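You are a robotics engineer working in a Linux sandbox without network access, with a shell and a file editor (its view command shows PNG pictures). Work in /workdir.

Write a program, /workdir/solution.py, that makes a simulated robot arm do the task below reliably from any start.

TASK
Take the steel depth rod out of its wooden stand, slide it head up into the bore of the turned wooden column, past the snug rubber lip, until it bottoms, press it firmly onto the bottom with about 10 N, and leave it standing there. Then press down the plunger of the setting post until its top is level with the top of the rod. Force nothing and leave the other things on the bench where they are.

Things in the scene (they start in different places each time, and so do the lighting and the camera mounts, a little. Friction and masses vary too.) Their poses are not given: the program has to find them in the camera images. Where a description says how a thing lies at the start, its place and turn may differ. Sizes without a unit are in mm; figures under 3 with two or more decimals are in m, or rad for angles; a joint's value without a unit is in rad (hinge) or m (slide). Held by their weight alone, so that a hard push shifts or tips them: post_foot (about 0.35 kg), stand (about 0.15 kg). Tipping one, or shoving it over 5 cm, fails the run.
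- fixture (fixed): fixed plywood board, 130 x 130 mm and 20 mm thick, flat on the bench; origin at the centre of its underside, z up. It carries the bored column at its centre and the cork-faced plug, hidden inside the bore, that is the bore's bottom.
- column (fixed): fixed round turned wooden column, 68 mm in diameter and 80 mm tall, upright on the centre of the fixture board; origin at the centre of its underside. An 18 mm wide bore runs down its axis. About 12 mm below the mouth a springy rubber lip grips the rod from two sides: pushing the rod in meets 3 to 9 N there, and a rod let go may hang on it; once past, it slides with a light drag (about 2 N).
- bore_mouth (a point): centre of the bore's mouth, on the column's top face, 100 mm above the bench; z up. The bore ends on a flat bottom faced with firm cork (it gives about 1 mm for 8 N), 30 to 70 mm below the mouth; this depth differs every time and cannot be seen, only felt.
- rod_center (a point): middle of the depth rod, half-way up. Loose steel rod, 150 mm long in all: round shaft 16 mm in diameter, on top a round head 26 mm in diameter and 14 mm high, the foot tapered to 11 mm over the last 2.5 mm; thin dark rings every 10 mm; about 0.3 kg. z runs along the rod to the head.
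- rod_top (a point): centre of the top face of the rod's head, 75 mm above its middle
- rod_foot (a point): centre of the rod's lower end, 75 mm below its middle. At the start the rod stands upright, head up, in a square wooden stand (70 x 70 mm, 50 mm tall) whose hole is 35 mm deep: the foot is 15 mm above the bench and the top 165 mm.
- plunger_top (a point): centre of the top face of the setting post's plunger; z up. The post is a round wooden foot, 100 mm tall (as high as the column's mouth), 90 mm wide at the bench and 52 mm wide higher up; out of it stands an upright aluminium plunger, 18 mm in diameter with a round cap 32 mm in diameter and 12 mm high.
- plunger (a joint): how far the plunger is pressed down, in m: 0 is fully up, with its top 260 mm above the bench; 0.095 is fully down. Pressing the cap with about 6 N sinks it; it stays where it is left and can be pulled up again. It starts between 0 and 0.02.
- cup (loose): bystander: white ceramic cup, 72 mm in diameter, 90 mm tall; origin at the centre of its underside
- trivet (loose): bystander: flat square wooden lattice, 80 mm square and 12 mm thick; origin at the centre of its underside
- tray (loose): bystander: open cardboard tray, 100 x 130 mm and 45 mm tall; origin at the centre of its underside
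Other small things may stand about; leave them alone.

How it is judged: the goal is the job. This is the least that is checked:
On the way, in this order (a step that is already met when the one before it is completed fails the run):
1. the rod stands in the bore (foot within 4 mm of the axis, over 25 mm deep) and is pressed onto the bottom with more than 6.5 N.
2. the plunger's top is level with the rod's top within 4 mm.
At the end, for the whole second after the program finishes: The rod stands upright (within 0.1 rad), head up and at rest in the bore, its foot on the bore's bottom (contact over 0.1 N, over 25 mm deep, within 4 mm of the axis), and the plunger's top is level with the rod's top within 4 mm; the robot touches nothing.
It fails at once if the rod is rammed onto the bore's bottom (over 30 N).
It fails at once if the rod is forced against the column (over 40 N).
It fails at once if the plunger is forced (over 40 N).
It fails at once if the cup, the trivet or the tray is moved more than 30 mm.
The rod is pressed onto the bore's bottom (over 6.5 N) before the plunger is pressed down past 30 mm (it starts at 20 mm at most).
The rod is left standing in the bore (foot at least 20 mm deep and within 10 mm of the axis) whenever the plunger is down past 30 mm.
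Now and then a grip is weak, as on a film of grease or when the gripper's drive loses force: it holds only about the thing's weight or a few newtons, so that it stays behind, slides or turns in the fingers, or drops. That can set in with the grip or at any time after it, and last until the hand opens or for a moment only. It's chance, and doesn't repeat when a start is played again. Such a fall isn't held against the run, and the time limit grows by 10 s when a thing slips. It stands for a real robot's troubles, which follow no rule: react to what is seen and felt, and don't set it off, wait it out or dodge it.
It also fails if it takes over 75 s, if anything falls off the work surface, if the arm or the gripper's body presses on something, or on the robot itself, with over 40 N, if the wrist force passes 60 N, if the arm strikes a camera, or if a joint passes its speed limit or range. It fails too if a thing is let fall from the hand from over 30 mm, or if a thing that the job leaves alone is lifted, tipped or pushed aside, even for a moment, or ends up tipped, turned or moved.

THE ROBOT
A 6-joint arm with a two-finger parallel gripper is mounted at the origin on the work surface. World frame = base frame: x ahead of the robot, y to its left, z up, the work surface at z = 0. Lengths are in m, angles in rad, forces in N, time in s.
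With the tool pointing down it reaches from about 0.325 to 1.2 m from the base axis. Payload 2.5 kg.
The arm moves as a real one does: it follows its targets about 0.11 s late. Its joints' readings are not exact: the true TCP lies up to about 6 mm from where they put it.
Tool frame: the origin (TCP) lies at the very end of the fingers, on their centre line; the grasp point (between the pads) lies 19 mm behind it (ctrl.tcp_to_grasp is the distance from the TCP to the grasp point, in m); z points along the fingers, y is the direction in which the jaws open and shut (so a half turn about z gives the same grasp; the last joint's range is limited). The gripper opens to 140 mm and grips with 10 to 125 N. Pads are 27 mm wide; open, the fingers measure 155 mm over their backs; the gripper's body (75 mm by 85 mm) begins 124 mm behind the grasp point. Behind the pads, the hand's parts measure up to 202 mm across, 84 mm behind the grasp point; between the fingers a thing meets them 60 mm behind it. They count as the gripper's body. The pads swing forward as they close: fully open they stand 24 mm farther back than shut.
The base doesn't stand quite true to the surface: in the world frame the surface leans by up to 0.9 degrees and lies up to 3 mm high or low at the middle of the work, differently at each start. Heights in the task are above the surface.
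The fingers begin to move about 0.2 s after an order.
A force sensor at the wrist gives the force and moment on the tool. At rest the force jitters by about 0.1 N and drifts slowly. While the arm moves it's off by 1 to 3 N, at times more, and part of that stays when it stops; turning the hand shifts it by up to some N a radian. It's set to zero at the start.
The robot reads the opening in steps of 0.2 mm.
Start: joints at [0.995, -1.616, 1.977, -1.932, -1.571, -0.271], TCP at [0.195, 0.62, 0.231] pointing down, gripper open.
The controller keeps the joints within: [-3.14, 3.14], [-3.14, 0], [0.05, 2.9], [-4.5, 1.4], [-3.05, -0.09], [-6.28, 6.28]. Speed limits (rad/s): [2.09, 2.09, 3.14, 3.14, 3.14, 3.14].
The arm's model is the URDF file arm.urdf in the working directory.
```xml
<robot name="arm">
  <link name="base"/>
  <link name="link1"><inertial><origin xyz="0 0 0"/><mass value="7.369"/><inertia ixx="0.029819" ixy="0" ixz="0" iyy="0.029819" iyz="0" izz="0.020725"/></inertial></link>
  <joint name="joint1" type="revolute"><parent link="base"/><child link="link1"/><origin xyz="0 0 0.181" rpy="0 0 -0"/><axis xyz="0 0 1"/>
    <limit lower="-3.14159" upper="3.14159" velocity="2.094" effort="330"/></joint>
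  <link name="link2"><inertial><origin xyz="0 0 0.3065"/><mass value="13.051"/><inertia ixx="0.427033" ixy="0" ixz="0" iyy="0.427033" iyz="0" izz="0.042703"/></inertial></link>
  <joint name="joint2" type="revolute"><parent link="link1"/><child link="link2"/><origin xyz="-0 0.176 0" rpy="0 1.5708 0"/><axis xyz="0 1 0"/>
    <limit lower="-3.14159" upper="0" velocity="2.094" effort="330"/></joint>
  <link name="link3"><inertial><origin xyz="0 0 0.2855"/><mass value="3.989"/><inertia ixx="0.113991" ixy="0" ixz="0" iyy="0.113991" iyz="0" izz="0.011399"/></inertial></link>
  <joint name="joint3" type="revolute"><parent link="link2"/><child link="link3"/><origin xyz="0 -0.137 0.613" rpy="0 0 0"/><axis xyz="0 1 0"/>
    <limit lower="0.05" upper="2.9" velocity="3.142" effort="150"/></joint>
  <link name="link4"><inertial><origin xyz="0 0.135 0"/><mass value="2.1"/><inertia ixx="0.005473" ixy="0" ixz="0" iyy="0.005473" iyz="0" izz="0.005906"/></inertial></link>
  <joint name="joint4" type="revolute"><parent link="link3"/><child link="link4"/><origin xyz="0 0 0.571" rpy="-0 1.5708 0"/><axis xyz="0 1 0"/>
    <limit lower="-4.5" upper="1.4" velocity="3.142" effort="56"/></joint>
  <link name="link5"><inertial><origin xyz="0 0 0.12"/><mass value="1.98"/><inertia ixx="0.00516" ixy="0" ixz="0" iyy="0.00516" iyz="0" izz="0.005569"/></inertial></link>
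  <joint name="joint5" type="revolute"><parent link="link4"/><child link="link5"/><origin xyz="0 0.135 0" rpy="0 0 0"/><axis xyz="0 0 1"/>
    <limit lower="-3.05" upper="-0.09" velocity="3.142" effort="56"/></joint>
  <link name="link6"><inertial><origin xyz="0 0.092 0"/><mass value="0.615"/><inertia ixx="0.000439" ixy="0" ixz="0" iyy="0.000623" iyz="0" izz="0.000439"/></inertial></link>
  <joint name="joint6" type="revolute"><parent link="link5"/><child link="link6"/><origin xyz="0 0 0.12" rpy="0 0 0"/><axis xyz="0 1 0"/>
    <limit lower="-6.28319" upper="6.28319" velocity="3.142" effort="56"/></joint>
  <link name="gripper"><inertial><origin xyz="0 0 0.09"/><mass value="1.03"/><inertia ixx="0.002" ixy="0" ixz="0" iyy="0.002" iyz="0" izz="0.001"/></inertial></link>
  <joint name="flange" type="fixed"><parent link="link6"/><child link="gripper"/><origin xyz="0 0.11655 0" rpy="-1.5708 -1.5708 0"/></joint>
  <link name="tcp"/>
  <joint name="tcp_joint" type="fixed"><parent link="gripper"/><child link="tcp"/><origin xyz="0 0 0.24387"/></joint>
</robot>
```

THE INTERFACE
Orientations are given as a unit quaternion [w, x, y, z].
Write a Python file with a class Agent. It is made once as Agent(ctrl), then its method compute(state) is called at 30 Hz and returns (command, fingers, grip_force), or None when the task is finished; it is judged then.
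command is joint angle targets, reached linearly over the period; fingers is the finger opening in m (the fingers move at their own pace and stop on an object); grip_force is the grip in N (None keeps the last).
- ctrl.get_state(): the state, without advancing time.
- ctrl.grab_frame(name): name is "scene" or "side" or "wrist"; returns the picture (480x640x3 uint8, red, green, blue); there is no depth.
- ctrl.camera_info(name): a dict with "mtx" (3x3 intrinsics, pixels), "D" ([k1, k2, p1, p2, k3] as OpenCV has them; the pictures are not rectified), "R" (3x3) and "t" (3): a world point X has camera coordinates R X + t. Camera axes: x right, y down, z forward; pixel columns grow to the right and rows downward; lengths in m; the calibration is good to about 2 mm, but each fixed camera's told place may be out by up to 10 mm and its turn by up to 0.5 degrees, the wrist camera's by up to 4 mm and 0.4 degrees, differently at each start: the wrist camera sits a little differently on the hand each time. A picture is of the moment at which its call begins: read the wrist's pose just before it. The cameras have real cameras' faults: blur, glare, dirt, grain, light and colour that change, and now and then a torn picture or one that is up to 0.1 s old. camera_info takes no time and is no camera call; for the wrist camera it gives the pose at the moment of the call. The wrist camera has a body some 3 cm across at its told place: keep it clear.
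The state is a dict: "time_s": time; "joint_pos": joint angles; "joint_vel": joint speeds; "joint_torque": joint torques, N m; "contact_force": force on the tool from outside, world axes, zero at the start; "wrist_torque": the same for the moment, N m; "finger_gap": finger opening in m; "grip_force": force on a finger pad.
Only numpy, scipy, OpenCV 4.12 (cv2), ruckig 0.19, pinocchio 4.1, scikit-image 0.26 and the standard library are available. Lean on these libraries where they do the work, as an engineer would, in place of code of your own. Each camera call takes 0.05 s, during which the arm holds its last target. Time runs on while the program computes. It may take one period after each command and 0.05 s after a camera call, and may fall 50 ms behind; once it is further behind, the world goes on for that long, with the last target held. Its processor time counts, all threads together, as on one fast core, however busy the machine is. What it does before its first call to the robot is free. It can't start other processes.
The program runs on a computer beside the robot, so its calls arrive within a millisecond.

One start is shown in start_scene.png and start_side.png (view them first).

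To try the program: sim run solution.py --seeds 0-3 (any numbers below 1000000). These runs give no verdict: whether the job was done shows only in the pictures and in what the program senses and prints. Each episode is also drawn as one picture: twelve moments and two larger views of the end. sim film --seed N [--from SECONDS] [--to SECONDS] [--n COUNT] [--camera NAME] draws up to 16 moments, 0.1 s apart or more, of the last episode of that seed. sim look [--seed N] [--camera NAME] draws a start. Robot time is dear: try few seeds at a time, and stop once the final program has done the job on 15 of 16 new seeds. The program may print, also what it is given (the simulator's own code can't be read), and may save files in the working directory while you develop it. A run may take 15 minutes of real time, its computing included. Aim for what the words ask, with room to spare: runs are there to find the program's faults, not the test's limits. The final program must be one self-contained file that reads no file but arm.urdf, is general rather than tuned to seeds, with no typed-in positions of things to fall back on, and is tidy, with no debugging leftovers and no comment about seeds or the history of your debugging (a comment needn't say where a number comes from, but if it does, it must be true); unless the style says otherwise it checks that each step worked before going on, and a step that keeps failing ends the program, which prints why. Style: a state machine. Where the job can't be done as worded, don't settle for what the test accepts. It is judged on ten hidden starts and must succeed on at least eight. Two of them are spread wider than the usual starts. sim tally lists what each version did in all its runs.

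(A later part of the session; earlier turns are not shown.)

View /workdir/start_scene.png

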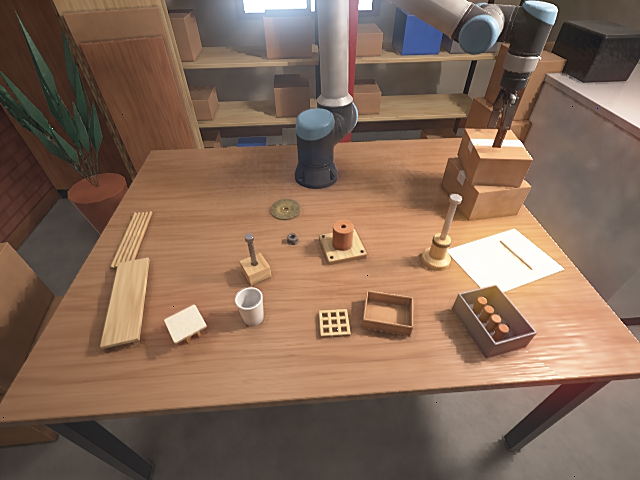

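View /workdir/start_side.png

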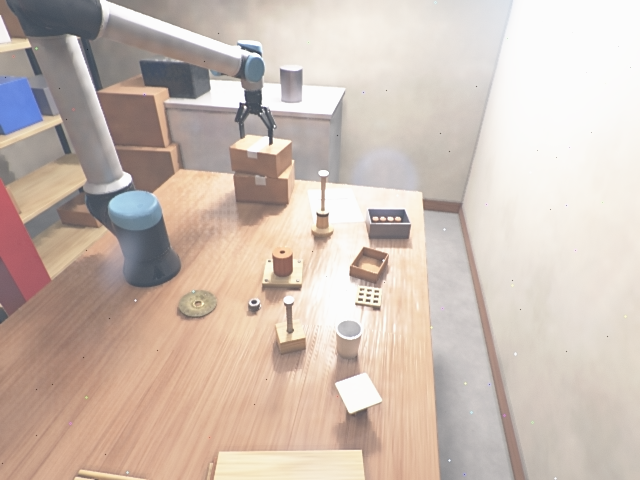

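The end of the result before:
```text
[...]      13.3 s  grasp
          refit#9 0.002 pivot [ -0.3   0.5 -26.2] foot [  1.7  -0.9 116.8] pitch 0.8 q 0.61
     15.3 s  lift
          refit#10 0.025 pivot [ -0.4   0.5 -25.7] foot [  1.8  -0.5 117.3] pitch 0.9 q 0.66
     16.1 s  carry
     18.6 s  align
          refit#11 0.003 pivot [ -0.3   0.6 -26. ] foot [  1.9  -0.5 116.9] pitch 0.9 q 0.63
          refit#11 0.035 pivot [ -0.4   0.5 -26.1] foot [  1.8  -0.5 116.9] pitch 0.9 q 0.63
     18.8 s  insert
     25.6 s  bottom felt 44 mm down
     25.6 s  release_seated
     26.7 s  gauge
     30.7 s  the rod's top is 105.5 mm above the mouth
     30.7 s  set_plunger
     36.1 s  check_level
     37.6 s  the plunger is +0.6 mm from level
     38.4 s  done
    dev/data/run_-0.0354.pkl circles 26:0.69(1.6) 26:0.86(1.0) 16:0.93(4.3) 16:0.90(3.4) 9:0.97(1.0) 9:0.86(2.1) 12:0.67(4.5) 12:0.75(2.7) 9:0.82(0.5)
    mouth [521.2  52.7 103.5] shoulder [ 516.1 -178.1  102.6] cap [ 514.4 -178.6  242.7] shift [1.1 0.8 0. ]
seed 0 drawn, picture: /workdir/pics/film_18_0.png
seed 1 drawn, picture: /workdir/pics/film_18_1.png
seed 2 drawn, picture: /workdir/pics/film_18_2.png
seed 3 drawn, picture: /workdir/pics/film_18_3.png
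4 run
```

View /workdir/pics/film_18_0.png

```bash
cd /workdir; python3 -c "import matplotlib" ; cat > dev/pl.py <<'E'
import pickle,sys,numpy as np,cv2
rows=[]
for a in sys.argv[1:]:
    k,t0,t1=a.split(':'); t0,t1=float(t0),float(t1)
    L=pickle.load(open('dev/data/run_%s.pkl'%k,'rb'))['log']; L=L[(L[:,0]>t0)&(L[:,0]<t1)]
    im=np.full((320,1500,3),255,np.uint8); X=(L[:,0]-t0)/(t1-t0)*1500
    for f in range(-5,21,5): cv2.line(im,(0,240-f*12),(1500,240-f*12),(210,)*3); cv2.putText(im,str(f),(0,240-f*12),0,.4,(0,0,0))
    for t in range(int(t0)+1,int(t1)+1): cv2.putText(im,str(t),(int((t-t0)/(t1-t0)*1500),315),0,.4,(0,0,0))
    for y,c in ((240-L[:,7]*12,(0,0,255)),(240-L[:,8]*12,(0,160,0)),(240-L[:,9]*12,(255,0,0)),(420-L[:,6]*1300,(0,0,0)),(300-L[:,13]*2000,(200,0,200))):
        cv2.polylines(im,[np.c_[X,y].astype(np.int32)],False,c)
    rows.append(im)
cv2.imwrite('dev/o.png',np.vstack(rows))
E
python3 dev/pl.py -0.0483:14:40 -0.0830:14:40 -0.0354:14:40 -0.0278:13:17
```

View /workdir/dev/o.png

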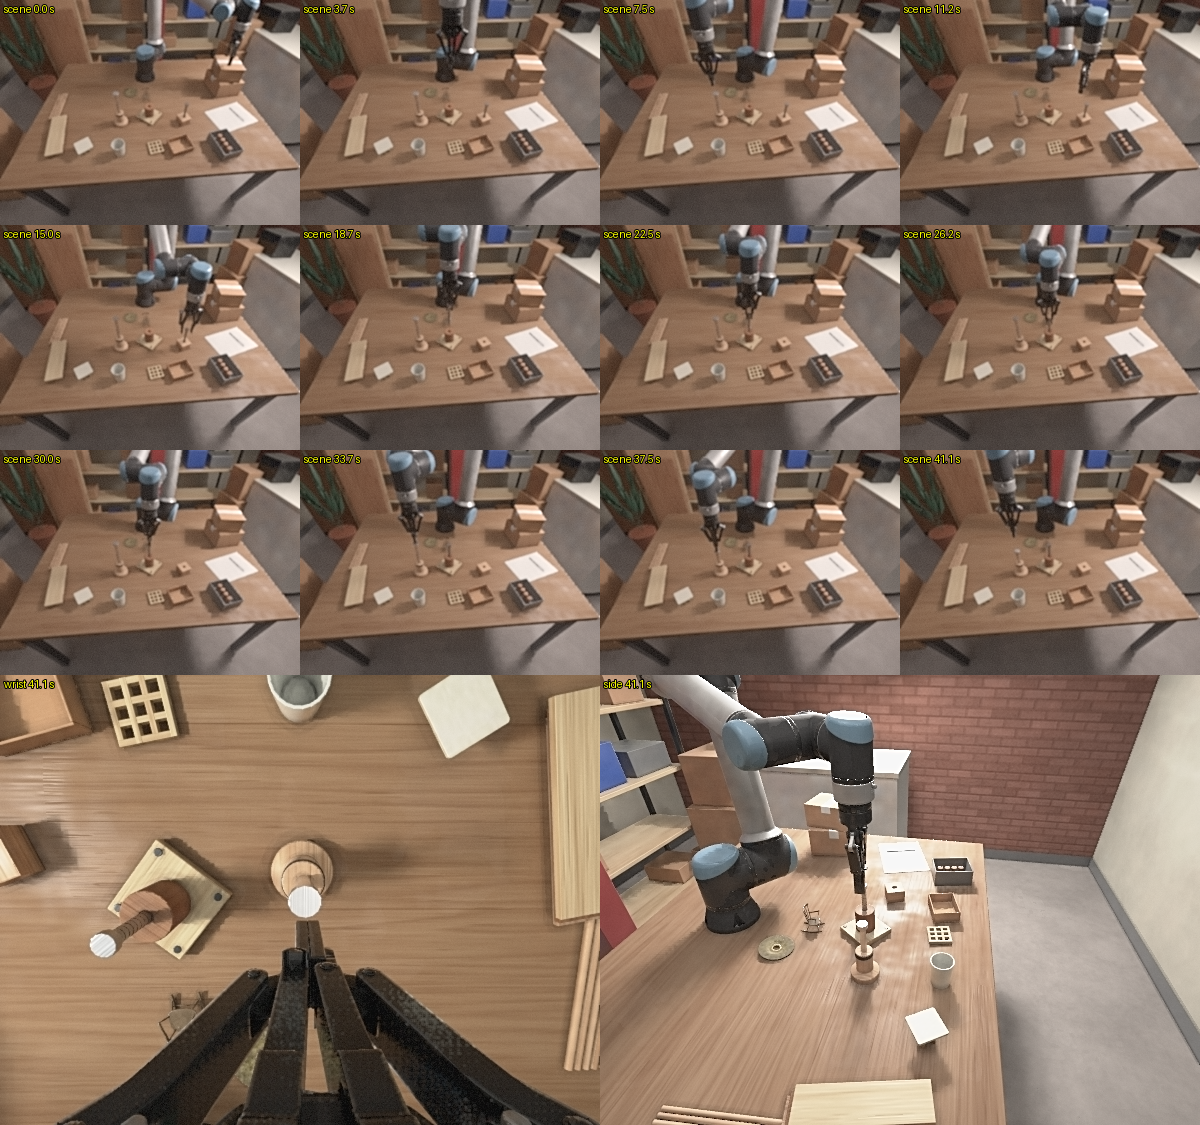

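```text
Traceback (most recent call last):
  File "<string>", line 1, in <module>
    import matplotlib
ModuleNotFoundError: No module named 'matplotlib'
```

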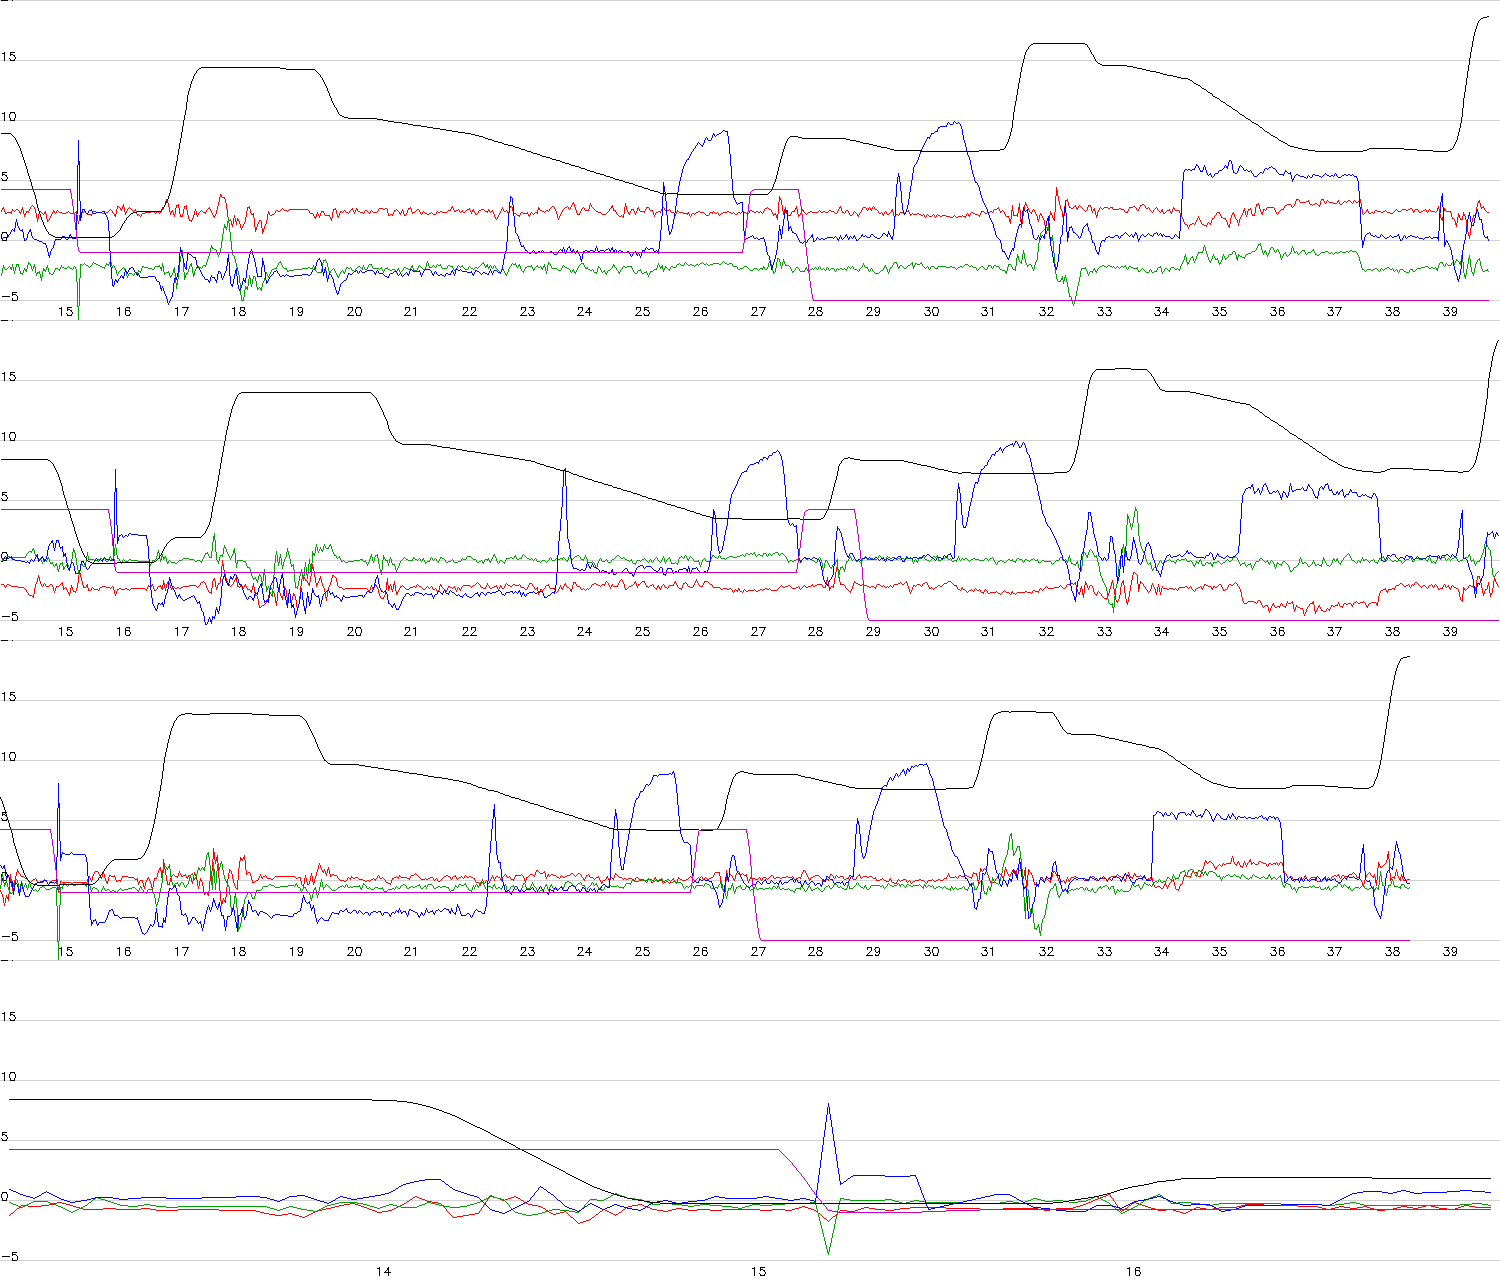

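```bash
cd /workdir; python3 - <<'E'
s=open('solution.py').read()
def rep(a,b,n=1):
    global s
    assert s.count(a)>=1,a
    s=s.replace(a,b)
def between(a,b,new):
    global s
    i=s.index(a); j=s.index(b,i) if b else len(s)
    s=s[:i]+new+s[j:]

rep('''PRESS_FORCE, DRAG = 10.0, 2.0
BUMP_FORCE = 25.0
MAX_VISITS = 5
''','''SLANT_PIVOT = np.array([-0.004, 0.0, -0.004])   # where a lying rod crosses the pads, tool frame
PAD_SWING = 0.004        # the pads advance this far as they close from OPEN_GAP
# The open hand and its camera as boxes in the tool frame: (centre, half sizes).
HAND_BOXES = np.array([[(0, 0, -0.025), (0.014, 0.037, 0.025)], [(0, 0, -0.10), (0.020, 0.080, 0.05)],
                       [(0, 0, -0.27), (0.045, 0.045, 0.13)], [(0.076, 0, -0.224), (0.02, 0.02, 0.02)]])

# Forces (N).
PRESS_FORCE, DRAG, ROD_WEIGHT = 10.0, 2.0, 3.0
RIM_FORCE, LIP_FORCE, BUMP_FORCE = 6.0, 16.0, 25.0

# Offsets tried in turn when the rod meets the rim, first along the camera's line of sight.
RIM_SEARCH = np.array([(0, 0, 0), (4, 0, 0), (-4, 0, 0), (0, 3, 0), (0, -3, 0), (8, 0, 0), (-8, 0, 0)]) / 1000
MAX_VISITS = 7
''')
rep('''def at_height(point''','''def yaw_and_pitch(frame):
    """The angles with which `pose` makes this frame."""
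    R = frame.rotation
    return np.array([np.arctan2(R[0, 1], -R[1, 1]), np.arctan2(R[2, 0], -R[2, 2])])


def at_height(point''')
rep('''    def sample(self, points, interpolation=cv2.INTER_LINEAR):
        """Colours at a 2-D array of world points."""
        return cv2.remap(self.image, self.project(points).astype(np.float32), None,
                         interpolation, borderMode=cv2.BORDER_REPLICATE)
''','''    def colours(self, pixels, interpolation=cv2.INTER_LINEAR):
        """Colours at a 2-D array of pixel positions."""
        return cv2.remap(self.image, pixels.astype(np.float32), None, interpolation,
                         borderMode=cv2.BORDER_REPLICATE)
''')
rep('''        colours = view.sample(centre + spokes[:, None] * np.maximum(size + offsets, 0)[:, None],
                              cv2.INTER_CUBIC)
''','''        points = centre + spokes[:, None] * np.maximum(size + offsets, 0)[:, None]
        colours = view.colours(view.project(points), cv2.INTER_CUBIC)
''')
rep('''

def find_things(''','''
    @classmethod
    def bar(cls, angle):
        """Kernel that compares a strip the size of the rod with the strips beside it."""
        x, y = cls._grid(ROD_LENGTH / 2 + 0.01)
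        along = abs(x * np.cos(angle) + y * np.sin(angle)) < ROD_LENGTH / 2
        across = abs(y * np.cos(angle) - x * np.sin(angle))
        inside, beside = along & (across < SHAFT_R), along & (abs(across - 0.026) < SHAFT_R)
        return inside / inside.sum() - beside / beside.sum()


def find_things(''')
between('class RodModel','@dataclass','''class RodModel:
    """Scores rod poses against a picture by the rod's outline and its dark rings.

    Model points are (distance from the top, toward the camera, sideways).
    """

    def __init__(self):
        def arc(along, radius, angles):
            return np.c_[np.full(len(angles), along), radius * np.cos(angles), radius * np.sin(angles)]

        def rim(along, radius, angles):
            return arc(along, radius, angles), arc(along, radius, angles + 0.05)

        def sides(alongs, radius):
            points = np.vstack([arc(along, radius, np.array([-np.pi, np.pi]) / 2) for along in alongs])
            return points, points + [0.001, 0, 0]

        front = np.linspace(-1.1, 1.1, 9)
        parts = [rim(0.0, HEAD_FACE_R, np.linspace(0, 2 * np.pi, 32, endpoint=False)),
                 rim(HEAD_H, HEAD_R, front), sides([0.004, 0.008, 0.012], HEAD_R),
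                 rim(ROD_LENGTH - 0.0025, SHAFT_R, front), sides(np.linspace(0.035, 0.145, 16), SHAFT_R)]
        self.edge, self.edge_next = (np.vstack(p) for p in zip(*parts))
        self.rings = np.vstack([arc(along, SHAFT_R, front[::2]) for along in RINGS])

    def score(self, view, tops, axes):
        """Fit (0..1) of rods with the given top centres and top-to-foot directions."""
        side = unit(np.cross(axes, view.eye - tops))
        frames = np.stack([axes, np.cross(side, axes), side], 1)

        def pixels(points):
            return view.project(tops[:, None] + points @ frames)

        at = pixels(self.edge)
        normal = unit(pixels(self.edge_next) - at + 1e-9)[..., ::-1] * [0.8, -0.8]
        edge = np.sqrt(((view.colours(at + normal) - view.colours(at - normal)) ** 2).mean(2))
        above, on, below = (view.colours(pixels(self.rings + [d, 0, 0]))[..., 1] for d in (-0.004, 0, 0.004))
        ring = (above + below) / 2 - on
        return 0.6 * (edge / (edge + 20)).mean(1) + 0.4 * (ring / (abs(ring) + 8)).mean(1)


ROD = RodModel()


def maximise(score, reach, generations=45):
    """Best parameters within +-reach for a vectorised score, and that score."""
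    result = differential_evolution(lambda x: -score(*x), [(-r, r) for r in reach], x0=np.zeros(len(reach)),
                                    popsize=20, maxiter=generations, tol=0.002, strategy="randtobest1bin",
                                    recombination=0.9, vectorized=True, updating="deferred", polish=False,
                                    rng=np.random.default_rng(0))
    return result.x, -result.fun


def fit_free_rod(views, middle, yaw, pitch, reach):
    """(score, middle, yaw, pitch) of a rod near the given pose; its axis is z of `pose`.

    reach: how far to look along `yaw`, across it and in height, then in yaw and in pitch.
    """
    def placed(along, across, up, d_yaw, d_pitch):
        c, s = np.cos(yaw), np.sin(yaw)
        offset = np.stack([along * c - across * s, along * s + across * c, up], -1)
        return middle + offset, yaw + d_yaw, pitch + d_pitch

    def score(*change):
        middles, yaws, pitches = placed(*change)
        axes = np.c_[np.cos(yaws) * np.sin(pitches), np.sin(yaws) * np.sin(pitches), -np.cos(pitches)]
        return np.mean([ROD.score(view, middles - ROD_LENGTH / 2 * axes, axes) for view in views], 0)

    change, quality = maximise(score, reach, generations=60)
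    return (quality, *placed(*change))


def find_lying_rod(before, after, bench_z):
    """The rod as a bar that has appeared between two surveys; returned as by `fit_free_rod`."""
    plan, z = Plan(BENCH), bench_z + HEAD_R
    change, seen = 0, 0.3
    for old, new in zip(before, after):
        ratio = cv2.GaussianBlur(np.log(new.image + 10) - np.log(old.image + 10), (0, 0), 1)
        size = np.linalg.norm(ratio - cv2.blur(ratio, (81, 81)), axis=2)
        visible = plan.visible(new, z)
        change = change + visible * plan.warp(new, size / (size + 0.3), z, cv2.BORDER_CONSTANT)
        seen = seen + visible
    angles = np.radians(np.arange(0, 180, 6))
    bars = np.array([cv2.filter2D(change / seen, -1, Plan.bar(angle)) for angle in angles])
    (_, xy), = plan.peaks(bars.max(0), 1)
    column, row = plan.cell(xy)
    views = [view for view in after if plan.visible(view, z)[row, column] > 0.5] or after
    angle = angles[bars[:, row, column].argmax()]
    return max((fit_free_rod(views, at_height(xy, z + 0.006), yaw, np.pi / 2, (0.018, 0.008, 0.012, 0.12, 0.2))
                for yaw in (angle, angle - np.pi)), key=lambda fit: fit[0])


''')
rep('''    @classmethod
    def _grid''','''    def cell(self, xy):
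        return np.rint((xy - self.origin) / self.CELL).astype(int)

    @classmethod
    def _grid''')
rep('''        change, quality = maximise(score, [(-slide, slide), (-0.004, 0.004), (-0.002, 0.002),
                                           (-turn, turn), (-0.02, 0.02)])
''','''        change, quality = maximise(score, (slide, 0.004, 0.002, turn, 0.02))
''')
rep('''        return self.moved(*change), quality
''','''        return self.moved(*change), quality

    def track(self, view):
        """The hold the picture shows; a large change is believed only if it fits clearly better."""
        near, near_score = self.refit(view, slide=0.003, turn=0.02)
        far, far_score = self.refit(view, slide=0.035, turn=0.35)
        return far if far_score > near_score + 0.04 else near

    def slide_since(self, earlier):
        """How far the rod has moved toward its foot."""
        return (self.pivot - earlier.pivot) @ earlier.axis
''')
rep('''        turn = pin.log3(start.rotation.T @ goal.rotation)
''','''        angles = yaw_and_pitch(start)
        turn = yaw_and_pitch(goal) - angles
''')
rep('''pin.SE3(start.rotation @ pin.exp3(turn * u), start.translation + shift * u))''','''pose(start.translation + shift * u, *(angles + turn * u)))''')
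rep('''                yield from self.step(shifted(self.hand, -0.002 * shift / length))
                raise Abort("the hand met something unexpected")
''','''                back = self.hand.translation - self.target.translation - 0.002 * shift / length
                yield from self.step(shifted(self.target, back))
                raise Bump("the hand met something unexpected")

    def push(self, zero, speed, give=0.0004):
        """One period downward, giving way to side forces (m/s per N); returns the upward force."""
        side = (self.force - zero) * [1, 1, 0]
        excess = np.clip(np.linalg.norm(side) - 0.7, 0, 8)
        yield from self.step(shifted(self.target, (give * excess * unit(side + 1e-9) - speed * UP) * DT))
        return (self.force - zero)[2]

    def halt(self, back=0.0):
        """Drop the lead that the target has over the hand on the way down."""
        yield from self.step(shifted(self.target, (self.height - self.target.translation[2] + back) * UP))

    def touch(self, zero, speed, force, floor):
        """Go down until `force` is felt. False if the hand gets to the height `floor` first."""
        while (yield from self.push(zero, speed)) < force:
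            if self.height < floor:
                return False
        return True

    def press(self, zero, force, travel=0.005):
        """Hold `force` for a moment. False if the hand sinks by `travel` without that."""
        floor, felt, held = self.height - travel, (self.force - zero)[2], 0
        for _ in range(round(5 / DT)):
            felt = yield from self.push(zero, np.clip(0.0006 * (force - felt), -0.005, 0.005))
            held = held + 1 if abs(felt - force) < 1.0 else 0
            if held * DT > 0.3:
                return True
            if self.height < floor:
                break
        return False
''')
rep('''

def pose(''','''

class Bump(Abort):
    """A free move met something."""


def pose(''')
rep('''    @property
    def force(self)''','''    def reaches(self, goal):
        """Whether the arm can take this pose with its wrist well clear of its base."""
        start, joints = self.target, self.joints
        try:
            for u in np.linspace(0.1, 1, 10):
                angles = (1 - u) * yaw_and_pitch(start) + u * yaw_and_pitch(goal)
                joints = self.inverse(pose((1 - u) * start.translation + u * goal.translation, *angles), joints)
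        except Abort:
            return False
        return np.linalg.norm(goal.act(np.array([0, 0, -0.36]))[:2]) > 0.29

    @property
    def height(self):
        return self.hand.translation[2]

    @property
    def force(self)''')
rep('''        self.misses = 0
''','''        self.aim = None         # the mouth as seen from the pose in which the rod goes in
        self.zero = None        # wrist force with the rod hanging free
        self.lying = None       # middle, yaw and pitch of a fallen rod
        self.misses = 0         # times the rod has met the rim
''')
between('    def near_post','    def travel','''    def clearance(self, hand):
        """Least distance from the open hand to the post, the column and the stand."""
        foot = self.shoulder - MOUTH_Z * UP
        balls = [(foot + z * UP, SHOULDER_R) for z in np.arange(0.02, 0.26, 0.02)] + [(foot, FLANGE_R)]
        balls += [(self.mouth - z * UP, COLUMN_R) for z in (0.02, 0.04, 0.06, 0.08)]
        balls += [(at_height(self.rough["rod"], foot[2] + 0.015), 1.3 * STAND_HALF)]
        points = np.array([hand.actInv(centre) for centre, _ in balls])
        outside = np.maximum(abs(points[:, None] - HAND_BOXES[:, 0]) - HAND_BOXES[:, 1], 0)
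        return (np.linalg.norm(outside, axis=2).min(1) - [radius for _, radius in balls]).min()

    def clearest(self, options, hand_for, enough):
        """The first option whose hand pose is reachable and clear, or else the clearest one."""
        rated = []
        for option in options:
            hand = hand_for(option)
            if self.arm.reaches(hand):
                rated.append((self.clearance(hand), option))
                if rated[-1][0] > enough:
                    break
        if not rated or max(rated)[0] < -0.005:
            raise Abort("there is no room for the hand")
        return max(rated)[1]

    def choose_yaw(self, hand_for):
        self.yaw = self.clearest(np.radians([0, 30, -30, 60, -60, 90, -90]), hand_for, enough=0.02)

    def near_post(self, point):
        return flat_distance(point, self.shoulder) < 0.14

    def passes_post(self, start, end):
        return any(self.near_post(point) for point in np.linspace(start, end, 20))

''')
rep('''        self.yaw = self.yaw_at(xy)
        arm.opening''','''        self.choose_yaw(lambda yaw: pose(guess - GRIP_DEPTH * UP, yaw))
        arm.opening''')
between('    def grasp',None,'''    def grasp(self):
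        """Pinch the head of the standing rod from above."""
        arm = self.arm
        in_bore = flat_distance(self.rod_top, self.mouth) < COLUMN_R
        self.choose_yaw(lambda yaw: pose(self.rod_top - (0.07 if in_bore else GRIP_DEPTH) * UP, yaw))
        arm.opening = OPEN_GAP
        yield from self.travel(pose(self.rod_top + 0.030 * UP, self.yaw))
        yield from arm.move(pose(self.rod_top - GRIP_DEPTH * UP, self.yaw), speed=0.15, accel=0.8, max_force=12)
        self.zero = (yield from arm.resting_force()) - ROD_WEIGHT * UP
        yield from arm.fingers(0.0)
        if not self.holding():
            self.report("the fingers missed the head")
            yield from arm.fingers(OPEN_GAP)
            return self.search
        expected = Hold(np.array([0, 0, HEAD_H / 2 - GRIP_DEPTH]), HEAD_H / 2)
        self.hold, _ = expected.refit((yield from arm.look()), slide=0.002, turn=0.02, stiffness=0.02)
        self.aim = self.mouth
        return self.insert if in_bore else self.lift

    def lift(self):
        """Draw the rod part of the way out of the stand and see that it came along."""
        arm, start = self.arm, self.arm.target
        yield from arm.move(shifted(start, 0.020 * UP), accel=0.6)
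        hold = self.hold.track((yield from arm.look()))
        slid = hold.slide_since(self.hold)
        if slid < 0.005 and self.holding():
            return self.carry
        self.report(f"the rod slid {slid * 1000:.0f} mm in the fingers")
        yield from arm.move(shifted(start, np.clip(slid, 0, 0.020) * UP), speed=0.03, accel=0.3)
        yield from arm.fingers(OPEN_GAP)
        view = yield from arm.look_from(shifted(start, (GRIP_DEPTH + 0.030) * UP))
        top, seen = fit_circle(view, self.rod_top, HEAD_FACE_R)
        if seen < 0.45:
            return self.search
        self.rod_top = top
        return self.grasp

    def carry(self):
        """Bring the rod upright over the column, short of the bore so that the camera sees both."""
        arm, start = self.arm, self.arm.target.translation
        z = self.mouth[2] - MOUTH_Z + (TRAVEL_Z if self.passes_post(start, self.mouth) else CARRY_Z)
        yield from arm.move(pin.SE3(arm.target.rotation, at_height(start, self.hand_for_foot(z * UP).translation[2])),
                            speed=0.35, accel=1.0)
        self.choose_yaw(lambda yaw: pose(self.mouth - BORE_MAX * UP, yaw) * self.hold.foot.inverse())
        self.aim, self.misses = self.mouth, 0
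        for height in (z - self.mouth[2], CARRY_Z - MOUTH_Z):
            if self.holding():
                yield from arm.move(self.short_of_bore(height), speed=0.4, accel=0.9)
        return self.align

    def align(self):
        """See the rod and the bore in one picture, and put the one just over the other."""
        arm = self.arm
        self.zero = yield from arm.resting_force()
        view = yield from arm.look()
        if not self.holding():
            self.report("the rod has left the fingers")
            return self.search
        before, self.hold = self.hold, self.hold.track(view)
        if abs(self.hold.pitch - before.pitch) > 0.04 or abs(self.hold.slide_since(before)) > 0.005:
            self.report("the rod has moved in the fingers")
            yield from arm.move(self.short_of_bore(0.035), speed=0.2, accel=0.5)
            return self.align
        if self.hold.pitch < 0.4:
            bore, seen = fit_circle(view, self.aim, BORE_R, polarity=1, reach=0.005)
            self.aim = bore if seen > 0.6 else self.aim
        elif not self.misses:
            # Seen at a slant, the bore's distance needs a second view.
            side = arm.target.rotation[:, 1]
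            aside = -0.07 * np.sign(side @ (self.shoulder - self.mouth)) * side
            yield from arm.move(shifted(arm.target, aside), accel=0.9)
            bore = locate_circle([view, (yield from arm.look())], self.mouth, BORE_R, polarity=1, reach=0.012)
            self.aim = self.aim if bore is None else bore
        offset = pose(self.aim, self.yaw).rotation @ RIM_SEARCH[self.misses]
        try:
            yield from arm.move(self.hand_for_foot(self.aim + offset + 0.007 * UP), speed=0.15, accel=0.6, max_force=12)
        except Bump:
            return self.back_off
        yield from arm.settle()
        return self.insert

    def insert(self):
        """Feel the rod in past the rim and the lip, and press it onto the bottom."""
        arm, drag, felt = self.arm, DRAG, 0.0
        last_free = self.depth()
        while self.holding():
            depth = self.depth()
            at_rim, at_lip = depth < 0.007, depth < BORE_MIN - 0.006
            if at_lip and felt > (RIM_FORCE if at_rim else LIP_FORCE):
                yield from arm.halt(back=0.001)
                return self.back_off
            if not at_lip and felt > drag + 3:
                yield from arm.halt()
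                if (yield from arm.press(self.zero, PRESS_FORCE + drag)):
                    self.report(f"bottom felt {self.depth() * 1000:.0f} mm down")
                    return self.release
            felt = (arm.force - self.zero)[2]
            if felt < drag + 1.2:
                last_free = self.depth()
            if self.depth() - last_free > 0.006 or depth > BORE_MAX + 0.008:
                # Lasting resistance: either the rod rubs in the bore or the hand slides down it.
                before, self.hold = self.hold, self.hold.track((yield from arm.look()))
                if self.hold.slide_since(before) < -0.004:
                    self.report("the rod slides in the fingers")
                    return self.back_off if self.depth() < 0.005 else self.regrip
                if depth > BORE_MAX + 0.008:
                    return self.regrip
                self.hold, drag, last_free = before, np.clip(felt, drag, PRESS_FORCE), depth
            felt = yield from arm.push(self.zero, 0.007 if at_rim else 0.014)
        self.report("the rod has left the fingers")
        return self.search

    def back_off(self):
        """Lift the rod off the rim, to try a little to one side."""
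        self.misses += 1
        if self.misses == len(RIM_SEARCH):
            raise Abort("the rod won't go into the bore")
        yield from self.arm.move(shifted(self.arm.target, (max(self.depth(), 0) + 0.012) * UP), accel=0.6)
        yield from self.arm.move(self.short_of_bore(0.025), accel=0.9)
        return self.align

    def let_go(self):
        """Leave the rod in the bore and bring the open hand upright above it."""
        arm = self.arm
        self.rod_top = self.mouth + (ROD_LENGTH - self.depth()) * UP
        yield from arm.move(shifted(arm.target, 0.001 * UP))
        yield from arm.fingers(OPEN_GAP)
        yield from arm.rise(self.rod_top[2] + 0.025)
        yield from arm.move(pose(self.rod_top + 0.025 * UP, self.yaw))

    def regrip(self):
        """The rod rests on the lip or the bottom, but the grip is too weak to push it."""
        yield from self.let_go()
        top = self.top_in_bore([(yield from self.arm.look())])
        if top is None:
            return self.search
        self.rod_top = top
        return self.grasp

    def release(self):
        yield from self.let_go()
        return self.gauge

    def gauge(self):
        """Press the rod home with the shut fingertips and feel the height it rests at."""
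        arm = self.arm
        arm.opening = 0.0
        yield from arm.move(pose(self.rod_top + 0.009 * UP, self.yaw))
        yield from arm.fingers(0.0)
        zero = yield from arm.resting_force()
        lowest = self.mouth[2] + ROD_LENGTH - BORE_MAX - 0.010
        if not (yield from arm.touch(zero, 0.010, 2.5, lowest)):
            self.report("the rod isn't in the bore")
            return self.search
        yield from arm.halt()
        if not (yield from arm.press(zero, PRESS_FORCE)):
            self.rod_top[2] = arm.height
            return self.gauge
        pressed = arm.height
        while (yield from arm.push(zero, -0.003)) > 1.0 and arm.height < pressed + 0.002:
            pass
        rise = arm.height - self.mouth[2]
        self.report(f"the rod's top is {rise * 1000:.1f} mm above the mouth")
        if rise > ROD_LENGTH - BORE_MIN + 0.010:
            raise Abort("the rod is stuck short of the bottom")
        self.level = self.shoulder[2] + rise
        return self.set_plunger

    def set_plunger(self):
        """Press the plunger down until the fingertips are as high over the post as they were over the column."""
        arm = self.arm
        self.choose_yaw(lambda yaw: pose(at_height(self.cap, TRAVEL_Z), yaw))
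        yield from arm.rise(self.cap[2] + 0.025)
        yield from arm.move(pose(self.cap + 0.025 * UP, self.yaw))
        yield from arm.move(pose(self.cap + 0.009 * UP, self.yaw))
        zero = yield from arm.resting_force()
        if not (yield from arm.touch(zero, 0.010, 2.5, max(self.cap[2] - 0.012, self.level))):
            raise Abort("the plunger isn't where it was seen")
        while (left := arm.target.translation[2] - self.level) > 1e-5:
            speed = min(0.03, 0.003 + 3 * left, left / DT)
            if (yield from arm.push(zero, speed, give=0.0015)) > BUMP_FORCE:
                yield from arm.halt(back=0.002)
                raise Abort("the plunger is stuck")
        yield from arm.settle()
        return self.check_level

    def check_level(self):
        """Touch the plunger lightly to see where it stayed."""
        arm = self.arm
        yield from arm.move(shifted(arm.target, 0.003 * UP))
        zero = yield from arm.resting_force()
        touched = yield from arm.touch(zero, 0.003, 1.5, self.level - 0.003)
        self.cap = at_height(arm.target.translation, arm.height)
        error = self.cap[2] - self.level
        yield from arm.halt(back=0.001)
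        self.report(f"the plunger is {error * 1000:+.1f} mm from level")
        if error > 0.0015:
            return self.set_plunger
        yield from arm.rise(TRAVEL_Z)
        yield from arm.settle()
        if not touched:
            raise Abort("the plunger has sunk too far")
        return None

    # -- states after a fall

    def search(self):
        """Survey the bench again to see where the rod has got to."""
        arm, before = self.arm, self.survey_views[:len(SURVEYS[0])]
        yield from arm.rise(0.33)
        arm.opening = 0.0
        order = slice(None, None, 1 if arm.target.translation[1] > 0 else -1)
        views = []
        for spot in SURVEYS[0][order]:
            views.append((yield from arm.look_from(pose(spot))))
        views = views[order]
        top = self.top_in_bore(views)
        if top is not None:
            self.rod_top = top
            return self.grasp
        score, xy = find_things(views)["rod"]
        if score > 0.4 and flat_distance(xy, self.rough["rod"]) < 0.05:
            self.rough["rod"] = xy
            return self.measure_rod
        score, *self.lying = find_lying_rod(before, views, self.mouth[2] - MOUTH_Z)
        return self.measure_lying if score > 0.2 else self.search

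    def slant_grip(self, pitch, below_top):
        """Hand pose that pinches the lying rod's shaft, with the rod pitched by `pitch` in the hand."""
        middle, yaw, rod_pitch = self.lying
        pinched = pose(middle, yaw, rod_pitch).act((below_top - ROD_LENGTH / 2) * UP)
        hand = pose(pinched, yaw, rod_pitch - pitch)
        return shifted(hand, -hand.rotation @ SLANT_PIVOT)

    def measure_lying(self):
        """Look at the fallen rod from two sides with the hand slanted as it will grip."""
        arm = self.arm
        grips = [(np.radians(pitch), below) for pitch in (45, 58, 68) for below in (0.045, 0.056, 0.036)]
        self.grip = self.clearest(grips, lambda grip: self.slant_grip(*grip), enough=0.008)
        hand = self.slant_grip(*self.grip)
        above = at_height(hand.translation - 0.10 * hand.rotation[:, 2],
                          TRAVEL_Z if flat_distance(hand.translation, self.shoulder) < 0.27 else 0.17)
        arm.opening = OPEN_GAP
        views = []
        for side in (-0.06, 0.06):
            yield from self.travel(pin.SE3(hand.rotation, above + side * hand.rotation[:, 1]))
            views.append((yield from arm.look()))
        score, *self.lying = fit_free_rod(views, *self.lying, (0.012, 0.008, 0.008, 0.08, 0.08))
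        return self.pick_up if score > 0.25 else self.search

    def pick_up(self):
        """Pinch the fallen rod with the hand slanted, so that it can then be turned upright."""
        arm, (pitch, below_top) = self.arm, self.grip
        hand = self.slant_grip(pitch, below_top)
        yield from arm.move(pin.SE3(hand.rotation, at_height(hand.translation, arm.target.translation[2])))
        yield from arm.move(shifted(hand, 0.006 * UP), speed=0.2, accel=0.8, max_force=12)
        zero = yield from arm.resting_force()
        yield from arm.touch(zero, 0.005, 2.0, hand.translation[2] - 0.006)
        yield from arm.halt(back=PAD_SWING)
        yield from arm.fingers(0.0)
        if not self.holding():
            self.report("the fingers missed the rod")
            yield from arm.fingers(OPEN_GAP)
            return self.search
        pivot = arm.hand.actInv(hand.act(SLANT_PIVOT)) * [1, 0, 1]
        self.hold = Hold(pivot, below_top, pitch)
        return self.carry
''')
rep('''    def foot(self):
        return (self.arm.hand * self.hold.foot).translation
''','''    def short_of_bore(self, height):
        """Hand pose with the rod's foot over the column but not hiding the bore from the camera."""
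        return self.hand_for_foot(pose(self.aim, self.yaw).act(np.array([-0.024 + 0.25 * min(height, 0.05), 0, -height])))

    def depth(self):
        return self.aim[2] - (self.arm.hand * self.hold.foot).translation[2]

    def top_in_bore(self, views):
        """The rod's top if the views show it standing in the bore, else None."""
        middle = self.mouth + (ROD_LENGTH / 2 - 0.040) * UP
        score, middle, _, _ = fit_free_rod(views, middle, 0.0, 0.0, (0.002, 0.002, 0.036, 0.01, 0.01))
        return at_height(self.mouth, middle[2] + ROD_LENGTH / 2) if score > 0.3 else None
''')
rep('''        self.misses = 0   ''','''        self.grip = None        # how to pick it up: its pitch in the hand, distance from its top
        self.misses = 0   ''')
rep("        self.choose_yaw(lambda yaw: pose(at_height(self.cap, TRAVEL_Z), yaw))\n","        self.yaw = self.yaw if flat_distance(self.cap, self.mouth) < 0.14 else 0.0\n")
open('solution.py','w').write(s)
E
cat >> dev/tail.txt <<'E'
_ff=fit_free_rod
def fit_free_rod(v,*a):
    r=_ff(v,*a); print('      free#%d q %.2f'%(len(SHOTS)-1,r[0]),r[1]*1e3,'yaw %.1f pitch %.1f'%(np.degrees(r[2]),np.degrees(r[3]))); return r
E
cat > dev/drop.txt <<'E'
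_B=Agent
class Agent(_B):
    t0=None
    def report(s,t):
        _B.report(s,t)
        if t=='carry' and s.t0 is None: s.t0=s.arm.state['time_s']+0.5+ (abs(s.arm.ctrl.camera_info('scene')['t'][0])*1e4%10)*.15
    def compute(s,st):
        r=_B.compute(s,st)
        if r is not None and s.t0 and 0<st['time_s']-s.t0<.17: return r[0],.032,r[2]
        return r
E
cat solution.py dev/tail.txt dev/drop.txt > dev/d.py; sim run dev/d.py --seeds 4-7
```

```text
seed 4: ran (59.33 s, 3.38 s of it while the program computed)
  peaks (forces smoothed over 0.04 s; joint_speed as a share of its limit): {'wrist_N': 9.58, 'joint_speed': 0.63}
  printed:
      0.0 s  survey
          {'column': (0.63, array([646., -73.])), 'post': (0.55, array([632.5, 215. ])), 'rod': (0.59, array([ 526., -277.]))}
      4.8 s  measure_post
      8.5 s  measure_column
     11.0 s  measure_rod
     14.3 s  grasp
          refit#9 0.002 pivot [ -0.3   0.  -26.2] foot [ -1.3   0.8 116.8] pitch -0.4 q 0.61
     16.6 s  lift
          refit#10 0.003 pivot [ -0.4   0.  -25.8] foot [ -1.4   1.2 117.2] pitch -0.4 q 0.66
          refit#10 0.035 pivot [ -0.3  -0.  -26.2] foot [ -1.3   1.1 116.8] pitch -0.4 q 0.66
     17.4 s  carry
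     19.7 s  align
     20.1 s  the rod has left the fingers
     20.1 s  search
          free#14 q 0.23 [645.9 -74.6 116.3] yaw -0.3 pitch -0.0
          {'column': (0.63, array([646., -73.])), 'post': (0.55, array([632.5, 215. ])), 'rod': (0.23, array([ 733., -190.]))}
          free#14 q 0.46 [ 463.6 -110.8   18.9] yaw 109.7 pitch 92.4
          free#14 q 0.55 [ 467.2 -120.2   19.1] yaw -69.9 pitch 88.1
     24.4 s  measure_lying
          free#16 q 0.39 [ 471.8 -123.    14.6] yaw -69.7 pitch 87.4
     29.7 s  pick_up
     34.1 s  carry
     37.3 s  align
          refit#17 0.003 pivot [-6.3 -0.5 -1.2] foot [68.8  0.7 72.2] pitch 45.6 q 0.57
          refit#17 0.035 pivot [-6.3 -0.3 -1.2] foot [68.7  0.6 72.3] pitch 45.6 q 0.56
     40.1 s  insert
     45.2 s  bottom felt 37 mm down
     45.2 s  release
     47.4 s  gauge
     50.8 s  the rod's top is 115.9 mm above the mouth
     50.8 s  set_plunger
     55.8 s  check_level
     57.3 s  the plunger is +0.6 mm from level
     58.0 s  done
    dev/data/run_-0.0636.pkl circles 26:0.75(1.4) 26:0.88(1.7) 16:0.90(4.8) 16:0.86(5.0) 9:0.86(1.1) 9:0.93(2.1) 12:0.78(5.8) 12:0.92(4.4) 9:0.71(1.6) 9:0.81(1.5)
    mouth [647.5 -72.8 106. ] shoulder [635.2 214.5 105.6] cap [635.9 214.4 222. ] shift [0.9 0.4 0. ]
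seed 5: ran (74.06 s, 3.29 s of it while the program computed)
  peaks (forces smoothed over 0.04 s; joint_speed as a share of its limit): {'wrist_N': 9.73, 'joint_speed': 0.63}
  printed:
      0.0 s  survey
          {'column': (0.63, array([638.5,  26. ])), 'post': (0.56, array([ 670., -232.])), 'rod': (0.53, array([512.5, 327.5]))}
      4.8 s  measure_post
      8.2 s  measure_column
     10.8 s  measure_rod
     14.1 s  grasp
          refit#9 0.002 pivot [  0.1  -0.9 -26.8] foot [ -0.2  -0.  116.2] pitch -0.1 q 0.51
     16.3 s  lift
          refit#10 0.003 pivot [  0.1  -0.7 -26.8] foot [  0.4  -0.5 116.2] pitch 0.1 q 0.55
          refit#10 0.035 pivot [  0.   -0.7 -26.7] foot [  0.6  -0.5 116.3] pitch 0.2 q 0.55
     17.1 s  carry
     19.6 s  align
     20.1 s  the rod has left the fingers
     20.1 s  search
          free#14 q 0.20 [639.8  27.2 173.6] yaw -0.2 pitch -0.5
          {'column': (0.63, array([637. ,  27.5])), 'post': (0.56, array([ 668.5, -232. ])), 'rod': (0.53, array([514. , 330.5]))}
     24.3 s  measure_rod
     29.6 s  grasp
          refit#17 0.002 pivot [  0.3  -0.1 -28. ] foot [ -1.8  -1.1 115. ] pitch -0.9 q 0.38
     31.8 s  lift
          refit#18 0.003 pivot [  0.2   0.6 -29.8] foot [ -4.8   1.6 113.1] pitch -2.0 q 0.40
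          refit#18 0.035 pivot [  0.7   1.1 -30.7] foot [ -5.3   2.9 112.2] pitch -2.4 q 0.41
     32.7 s  carry
     35.2 s  align
          refit#19 0.003 pivot [  0.1  -0.9 -28.3] foot [ -4.8  -4.7 114.7] pitch -2.0 q 0.36
          refit#19 0.035 pivot [  0.1   1.2 -28.8] foot [ -6.1   2.9 114. ] pitch -2.5 q 0.38
     36.7 s  insert
     37.9 s  back_off
     38.9 s  align
          refit#20 0.003 pivot [  0.1  -1.2 -27.8] foot [ -4.9  -2.7 115.1] pitch -2.0 q 0.37
          refit#20 0.035 pivot [  0.1  -0.5 -28.5] foot [ -5.   -2.4 114.4] pitch -2.0 q 0.37
     40.3 s  insert
     41.6 s  back_off
     42.6 s  align
          refit#21 0.003 pivot [ -0.   -0.6 -28.1] foot [ -5.1  -3.  114.8] pitch -2.0 q 0.39
          refit#21 0.035 pivot [  0.2  -0.8 -28.9] foot [ -4.6  -2.4 114. ] pitch -1.9 q 0.37
     44.0 s  insert
     45.2 s  back_off
     46.1 s  align
          refit#22 0.003 pivot [ -0.   -1.  -28.2] foot [ -4.6  -4.7 114.7] pitch -1.8 q 0.39
          refit#22 0.035 pivot [ -0.   -1.1 -28.1] foot [ -4.6  -4.7 114.8] pitch -1.9 q 0.39
     47.5 s  insert
     48.8 s  back_off
     49.7 s  align
          refit#23 0.003 pivot [ -0.   -1.2 -27.6] foot [ -5.   -2.5 115.3] pitch -2.0 q 0.37
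          refit#23 0.035 pivot [ -0.   -1.  -28.2] foot [ -4.6  -4.7 114.7] pitch -1.8 q 0.34
     51.2 s  insert
     58.9 s  bottom felt 71 mm down
     58.9 s  release
     60.4 s  gauge
     63.8 s  the rod's top is 81.9 mm above the mouth
     63.8 s  set_plunger
     70.5 s  check_level
     71.9 s  the plunger is +0.6 mm from level
     72.8 s  done
    dev/data/run_-0.0382.pkl circles 26:0.88(1.6) 26:0.81(3.0) 16:0.89(3.5) 16:0.99(0.1) 9:0.90(2.0) 9:0.90(0.7) 12:0.54(0.5) 12:0.75(2.5) 12:0.49(2.2) 12:0.72(1.9) 9:0.57(1.4) 9:0.65(1.5) 9:0.54(0.4) 9:0.75(1.3) 9:0.65(1.3)
    mouth [638.2  27.6 103.7] shoulder [ 671.1 -231.   101.4] cap [ 671.1 -231.4  184. ] shift [-0.9 -0.6  0. ]
seed 6: ran (32.93 s, 3.32 s of it while the program computed)
  peaks (forces smoothed over 0.04 s; joint_speed as a share of its limit): {'wrist_N': 56.52, 'joint_speed': 0.63}
  printed:
      0.0 s  survey
          {'column': (0.46, array([464.5,  51.5])), 'post': (0.44, array([ 404.5, -227.5])), 'rod': (0.59, array([685., 170.]))}
      4.8 s  measure_post
      8.3 s  measure_column
     10.9 s  measure_rod
     14.2 s  grasp
          refit#9 0.002 pivot [  0.3  -0.3 -26.1] foot [ -1.8   0.4 116.9] pitch -0.8 q 0.66
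     16.5 s  lift
          refit#10 0.003 pivot [  0.2  -0.3 -25.7] foot [ -1.8   0.3 117.3] pitch -0.8 q 0.64
          refit#10 0.035 pivot [  0.1  -0.3 -25.5] foot [ -1.7   0.3 117.5] pitch -0.7 q 0.64
     17.3 s  carry
     19.7 s  align
     20.1 s  the rod has left the fingers
     20.1 s  search
          free#14 q 0.22 [470.9  51.8 148.7] yaw -0.0 pitch 0.2
          {'column': (0.46, array([467.5,  53. ])), 'post': (0.44, array([ 406. , -227.5])), 'rod': (0.4, array([808., -43.]))}
          free#14 q 0.24 [592.5  93.9  32.4] yaw 46.3 pitch 95.5
          free#14 q 0.24 [607.4 107.   25.4] yaw -132.4 pitch 81.2
     24.4 s  measure_lying
          free#16 q 0.26 [588.7  96.6  32.4] yaw 44.3 pitch 90.9
     29.5 s  pick_up
     31.3 s  giving up in pick_up: the hand met something unexpected
    dev/data/run_-0.0697.pkl circles 26:0.90(7.7) 26:0.79(12.1) 16:0.93(2.8) 16:0.92(2.8) 9:0.99(3.8) 9:0.88(4.8) 12:0.78(5.7) 12:0.62(2.8)
    mouth [471.   51.5 111.9] shoulder [ 413.3 -218.8  112.5] cap [ 415.6 -219.   268.7] shift [ 1.9 -0.7  0. ]
seed 7: ran (37.59 s, 3.08 s of it while the program computed)
  peaks (forces smoothed over 0.04 s; joint_speed as a share of its limit): {'wrist_N': 5.1, 'joint_speed': 0.82}
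  printed:
      0.0 s  survey
          {'column': (0.61, array([629.5,  38. ])), 'post': (0.5, array([607. , 249.5])), 'rod': (0.61, array([ 598. , -347.5]))}
      4.8 s  measure_post
      8.5 s  measure_column
     10.9 s  measure_rod
     14.3 s  grasp
          refit#9 0.002 pivot [  0.4  -0.2 -26.4] foot [  0.4  -0.9 116.6] pitch 0.0 q 0.60
     16.5 s  lift
          refit#10 0.003 pivot [  0.3  -0.3 -26.9] foot [  0.7  -0.8 116.1] pitch 0.1 q 0.65
          refit#10 0.035 pivot [  0.2  -0.3 -26.5] foot [  0.6  -0.8 116.5] pitch 0.2 q 0.65
     17.3 s  carry
     19.9 s  align
     20.4 s  the rod has left the fingers
     20.4 s  search
          free#14 q 0.21 [631.6  35.4 145.6] yaw 0.3 pitch 0.6
          {'column': (0.62, array([632.5,  36.5])), 'post': (0.5, array([608.5, 248. ])), 'rod': (0.23, array([325. , -56.5]))}
          free#14 q 0.38 [617.1 -71.9  29.7] yaw 85.9 pitch 101.4
          free#14 q 0.44 [616.8 -72.3  28.7] yaw -93.3 pitch 78.6
     24.6 s  measure_lying
          free#16 q 0.46 [621.4 -70.3  28.1] yaw -93.6 pitch 78.0
     29.6 s  pick_up
     34.9 s  carry
     36.0 s  giving up in carry: there is no room for the hand
    dev/data/run_-0.0527.pkl circles 26:0.71(1.0) 26:0.89(5.0) 16:0.92(2.5) 16:0.88(5.3) 9:0.93(3.1) 9:0.99(1.8) 12:0.65(6.1) 12:0.86(3.1)
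    mouth [633.5  36.4 108.8] shoulder [611.  245.9 111.3] cap [610.2 244.2 267.9] shift [1.9 1.  0. ]
seed 4 drawn, picture: /workdir/pics/film_22_4.png
seed 5 drawn, picture: /workdir/pics/film_22_5.png
seed 6 drawn, picture: /workdir/pics/film_22_6.png
seed 7 drawn, picture: /workdir/pics/film_22_7.png
4 run
```

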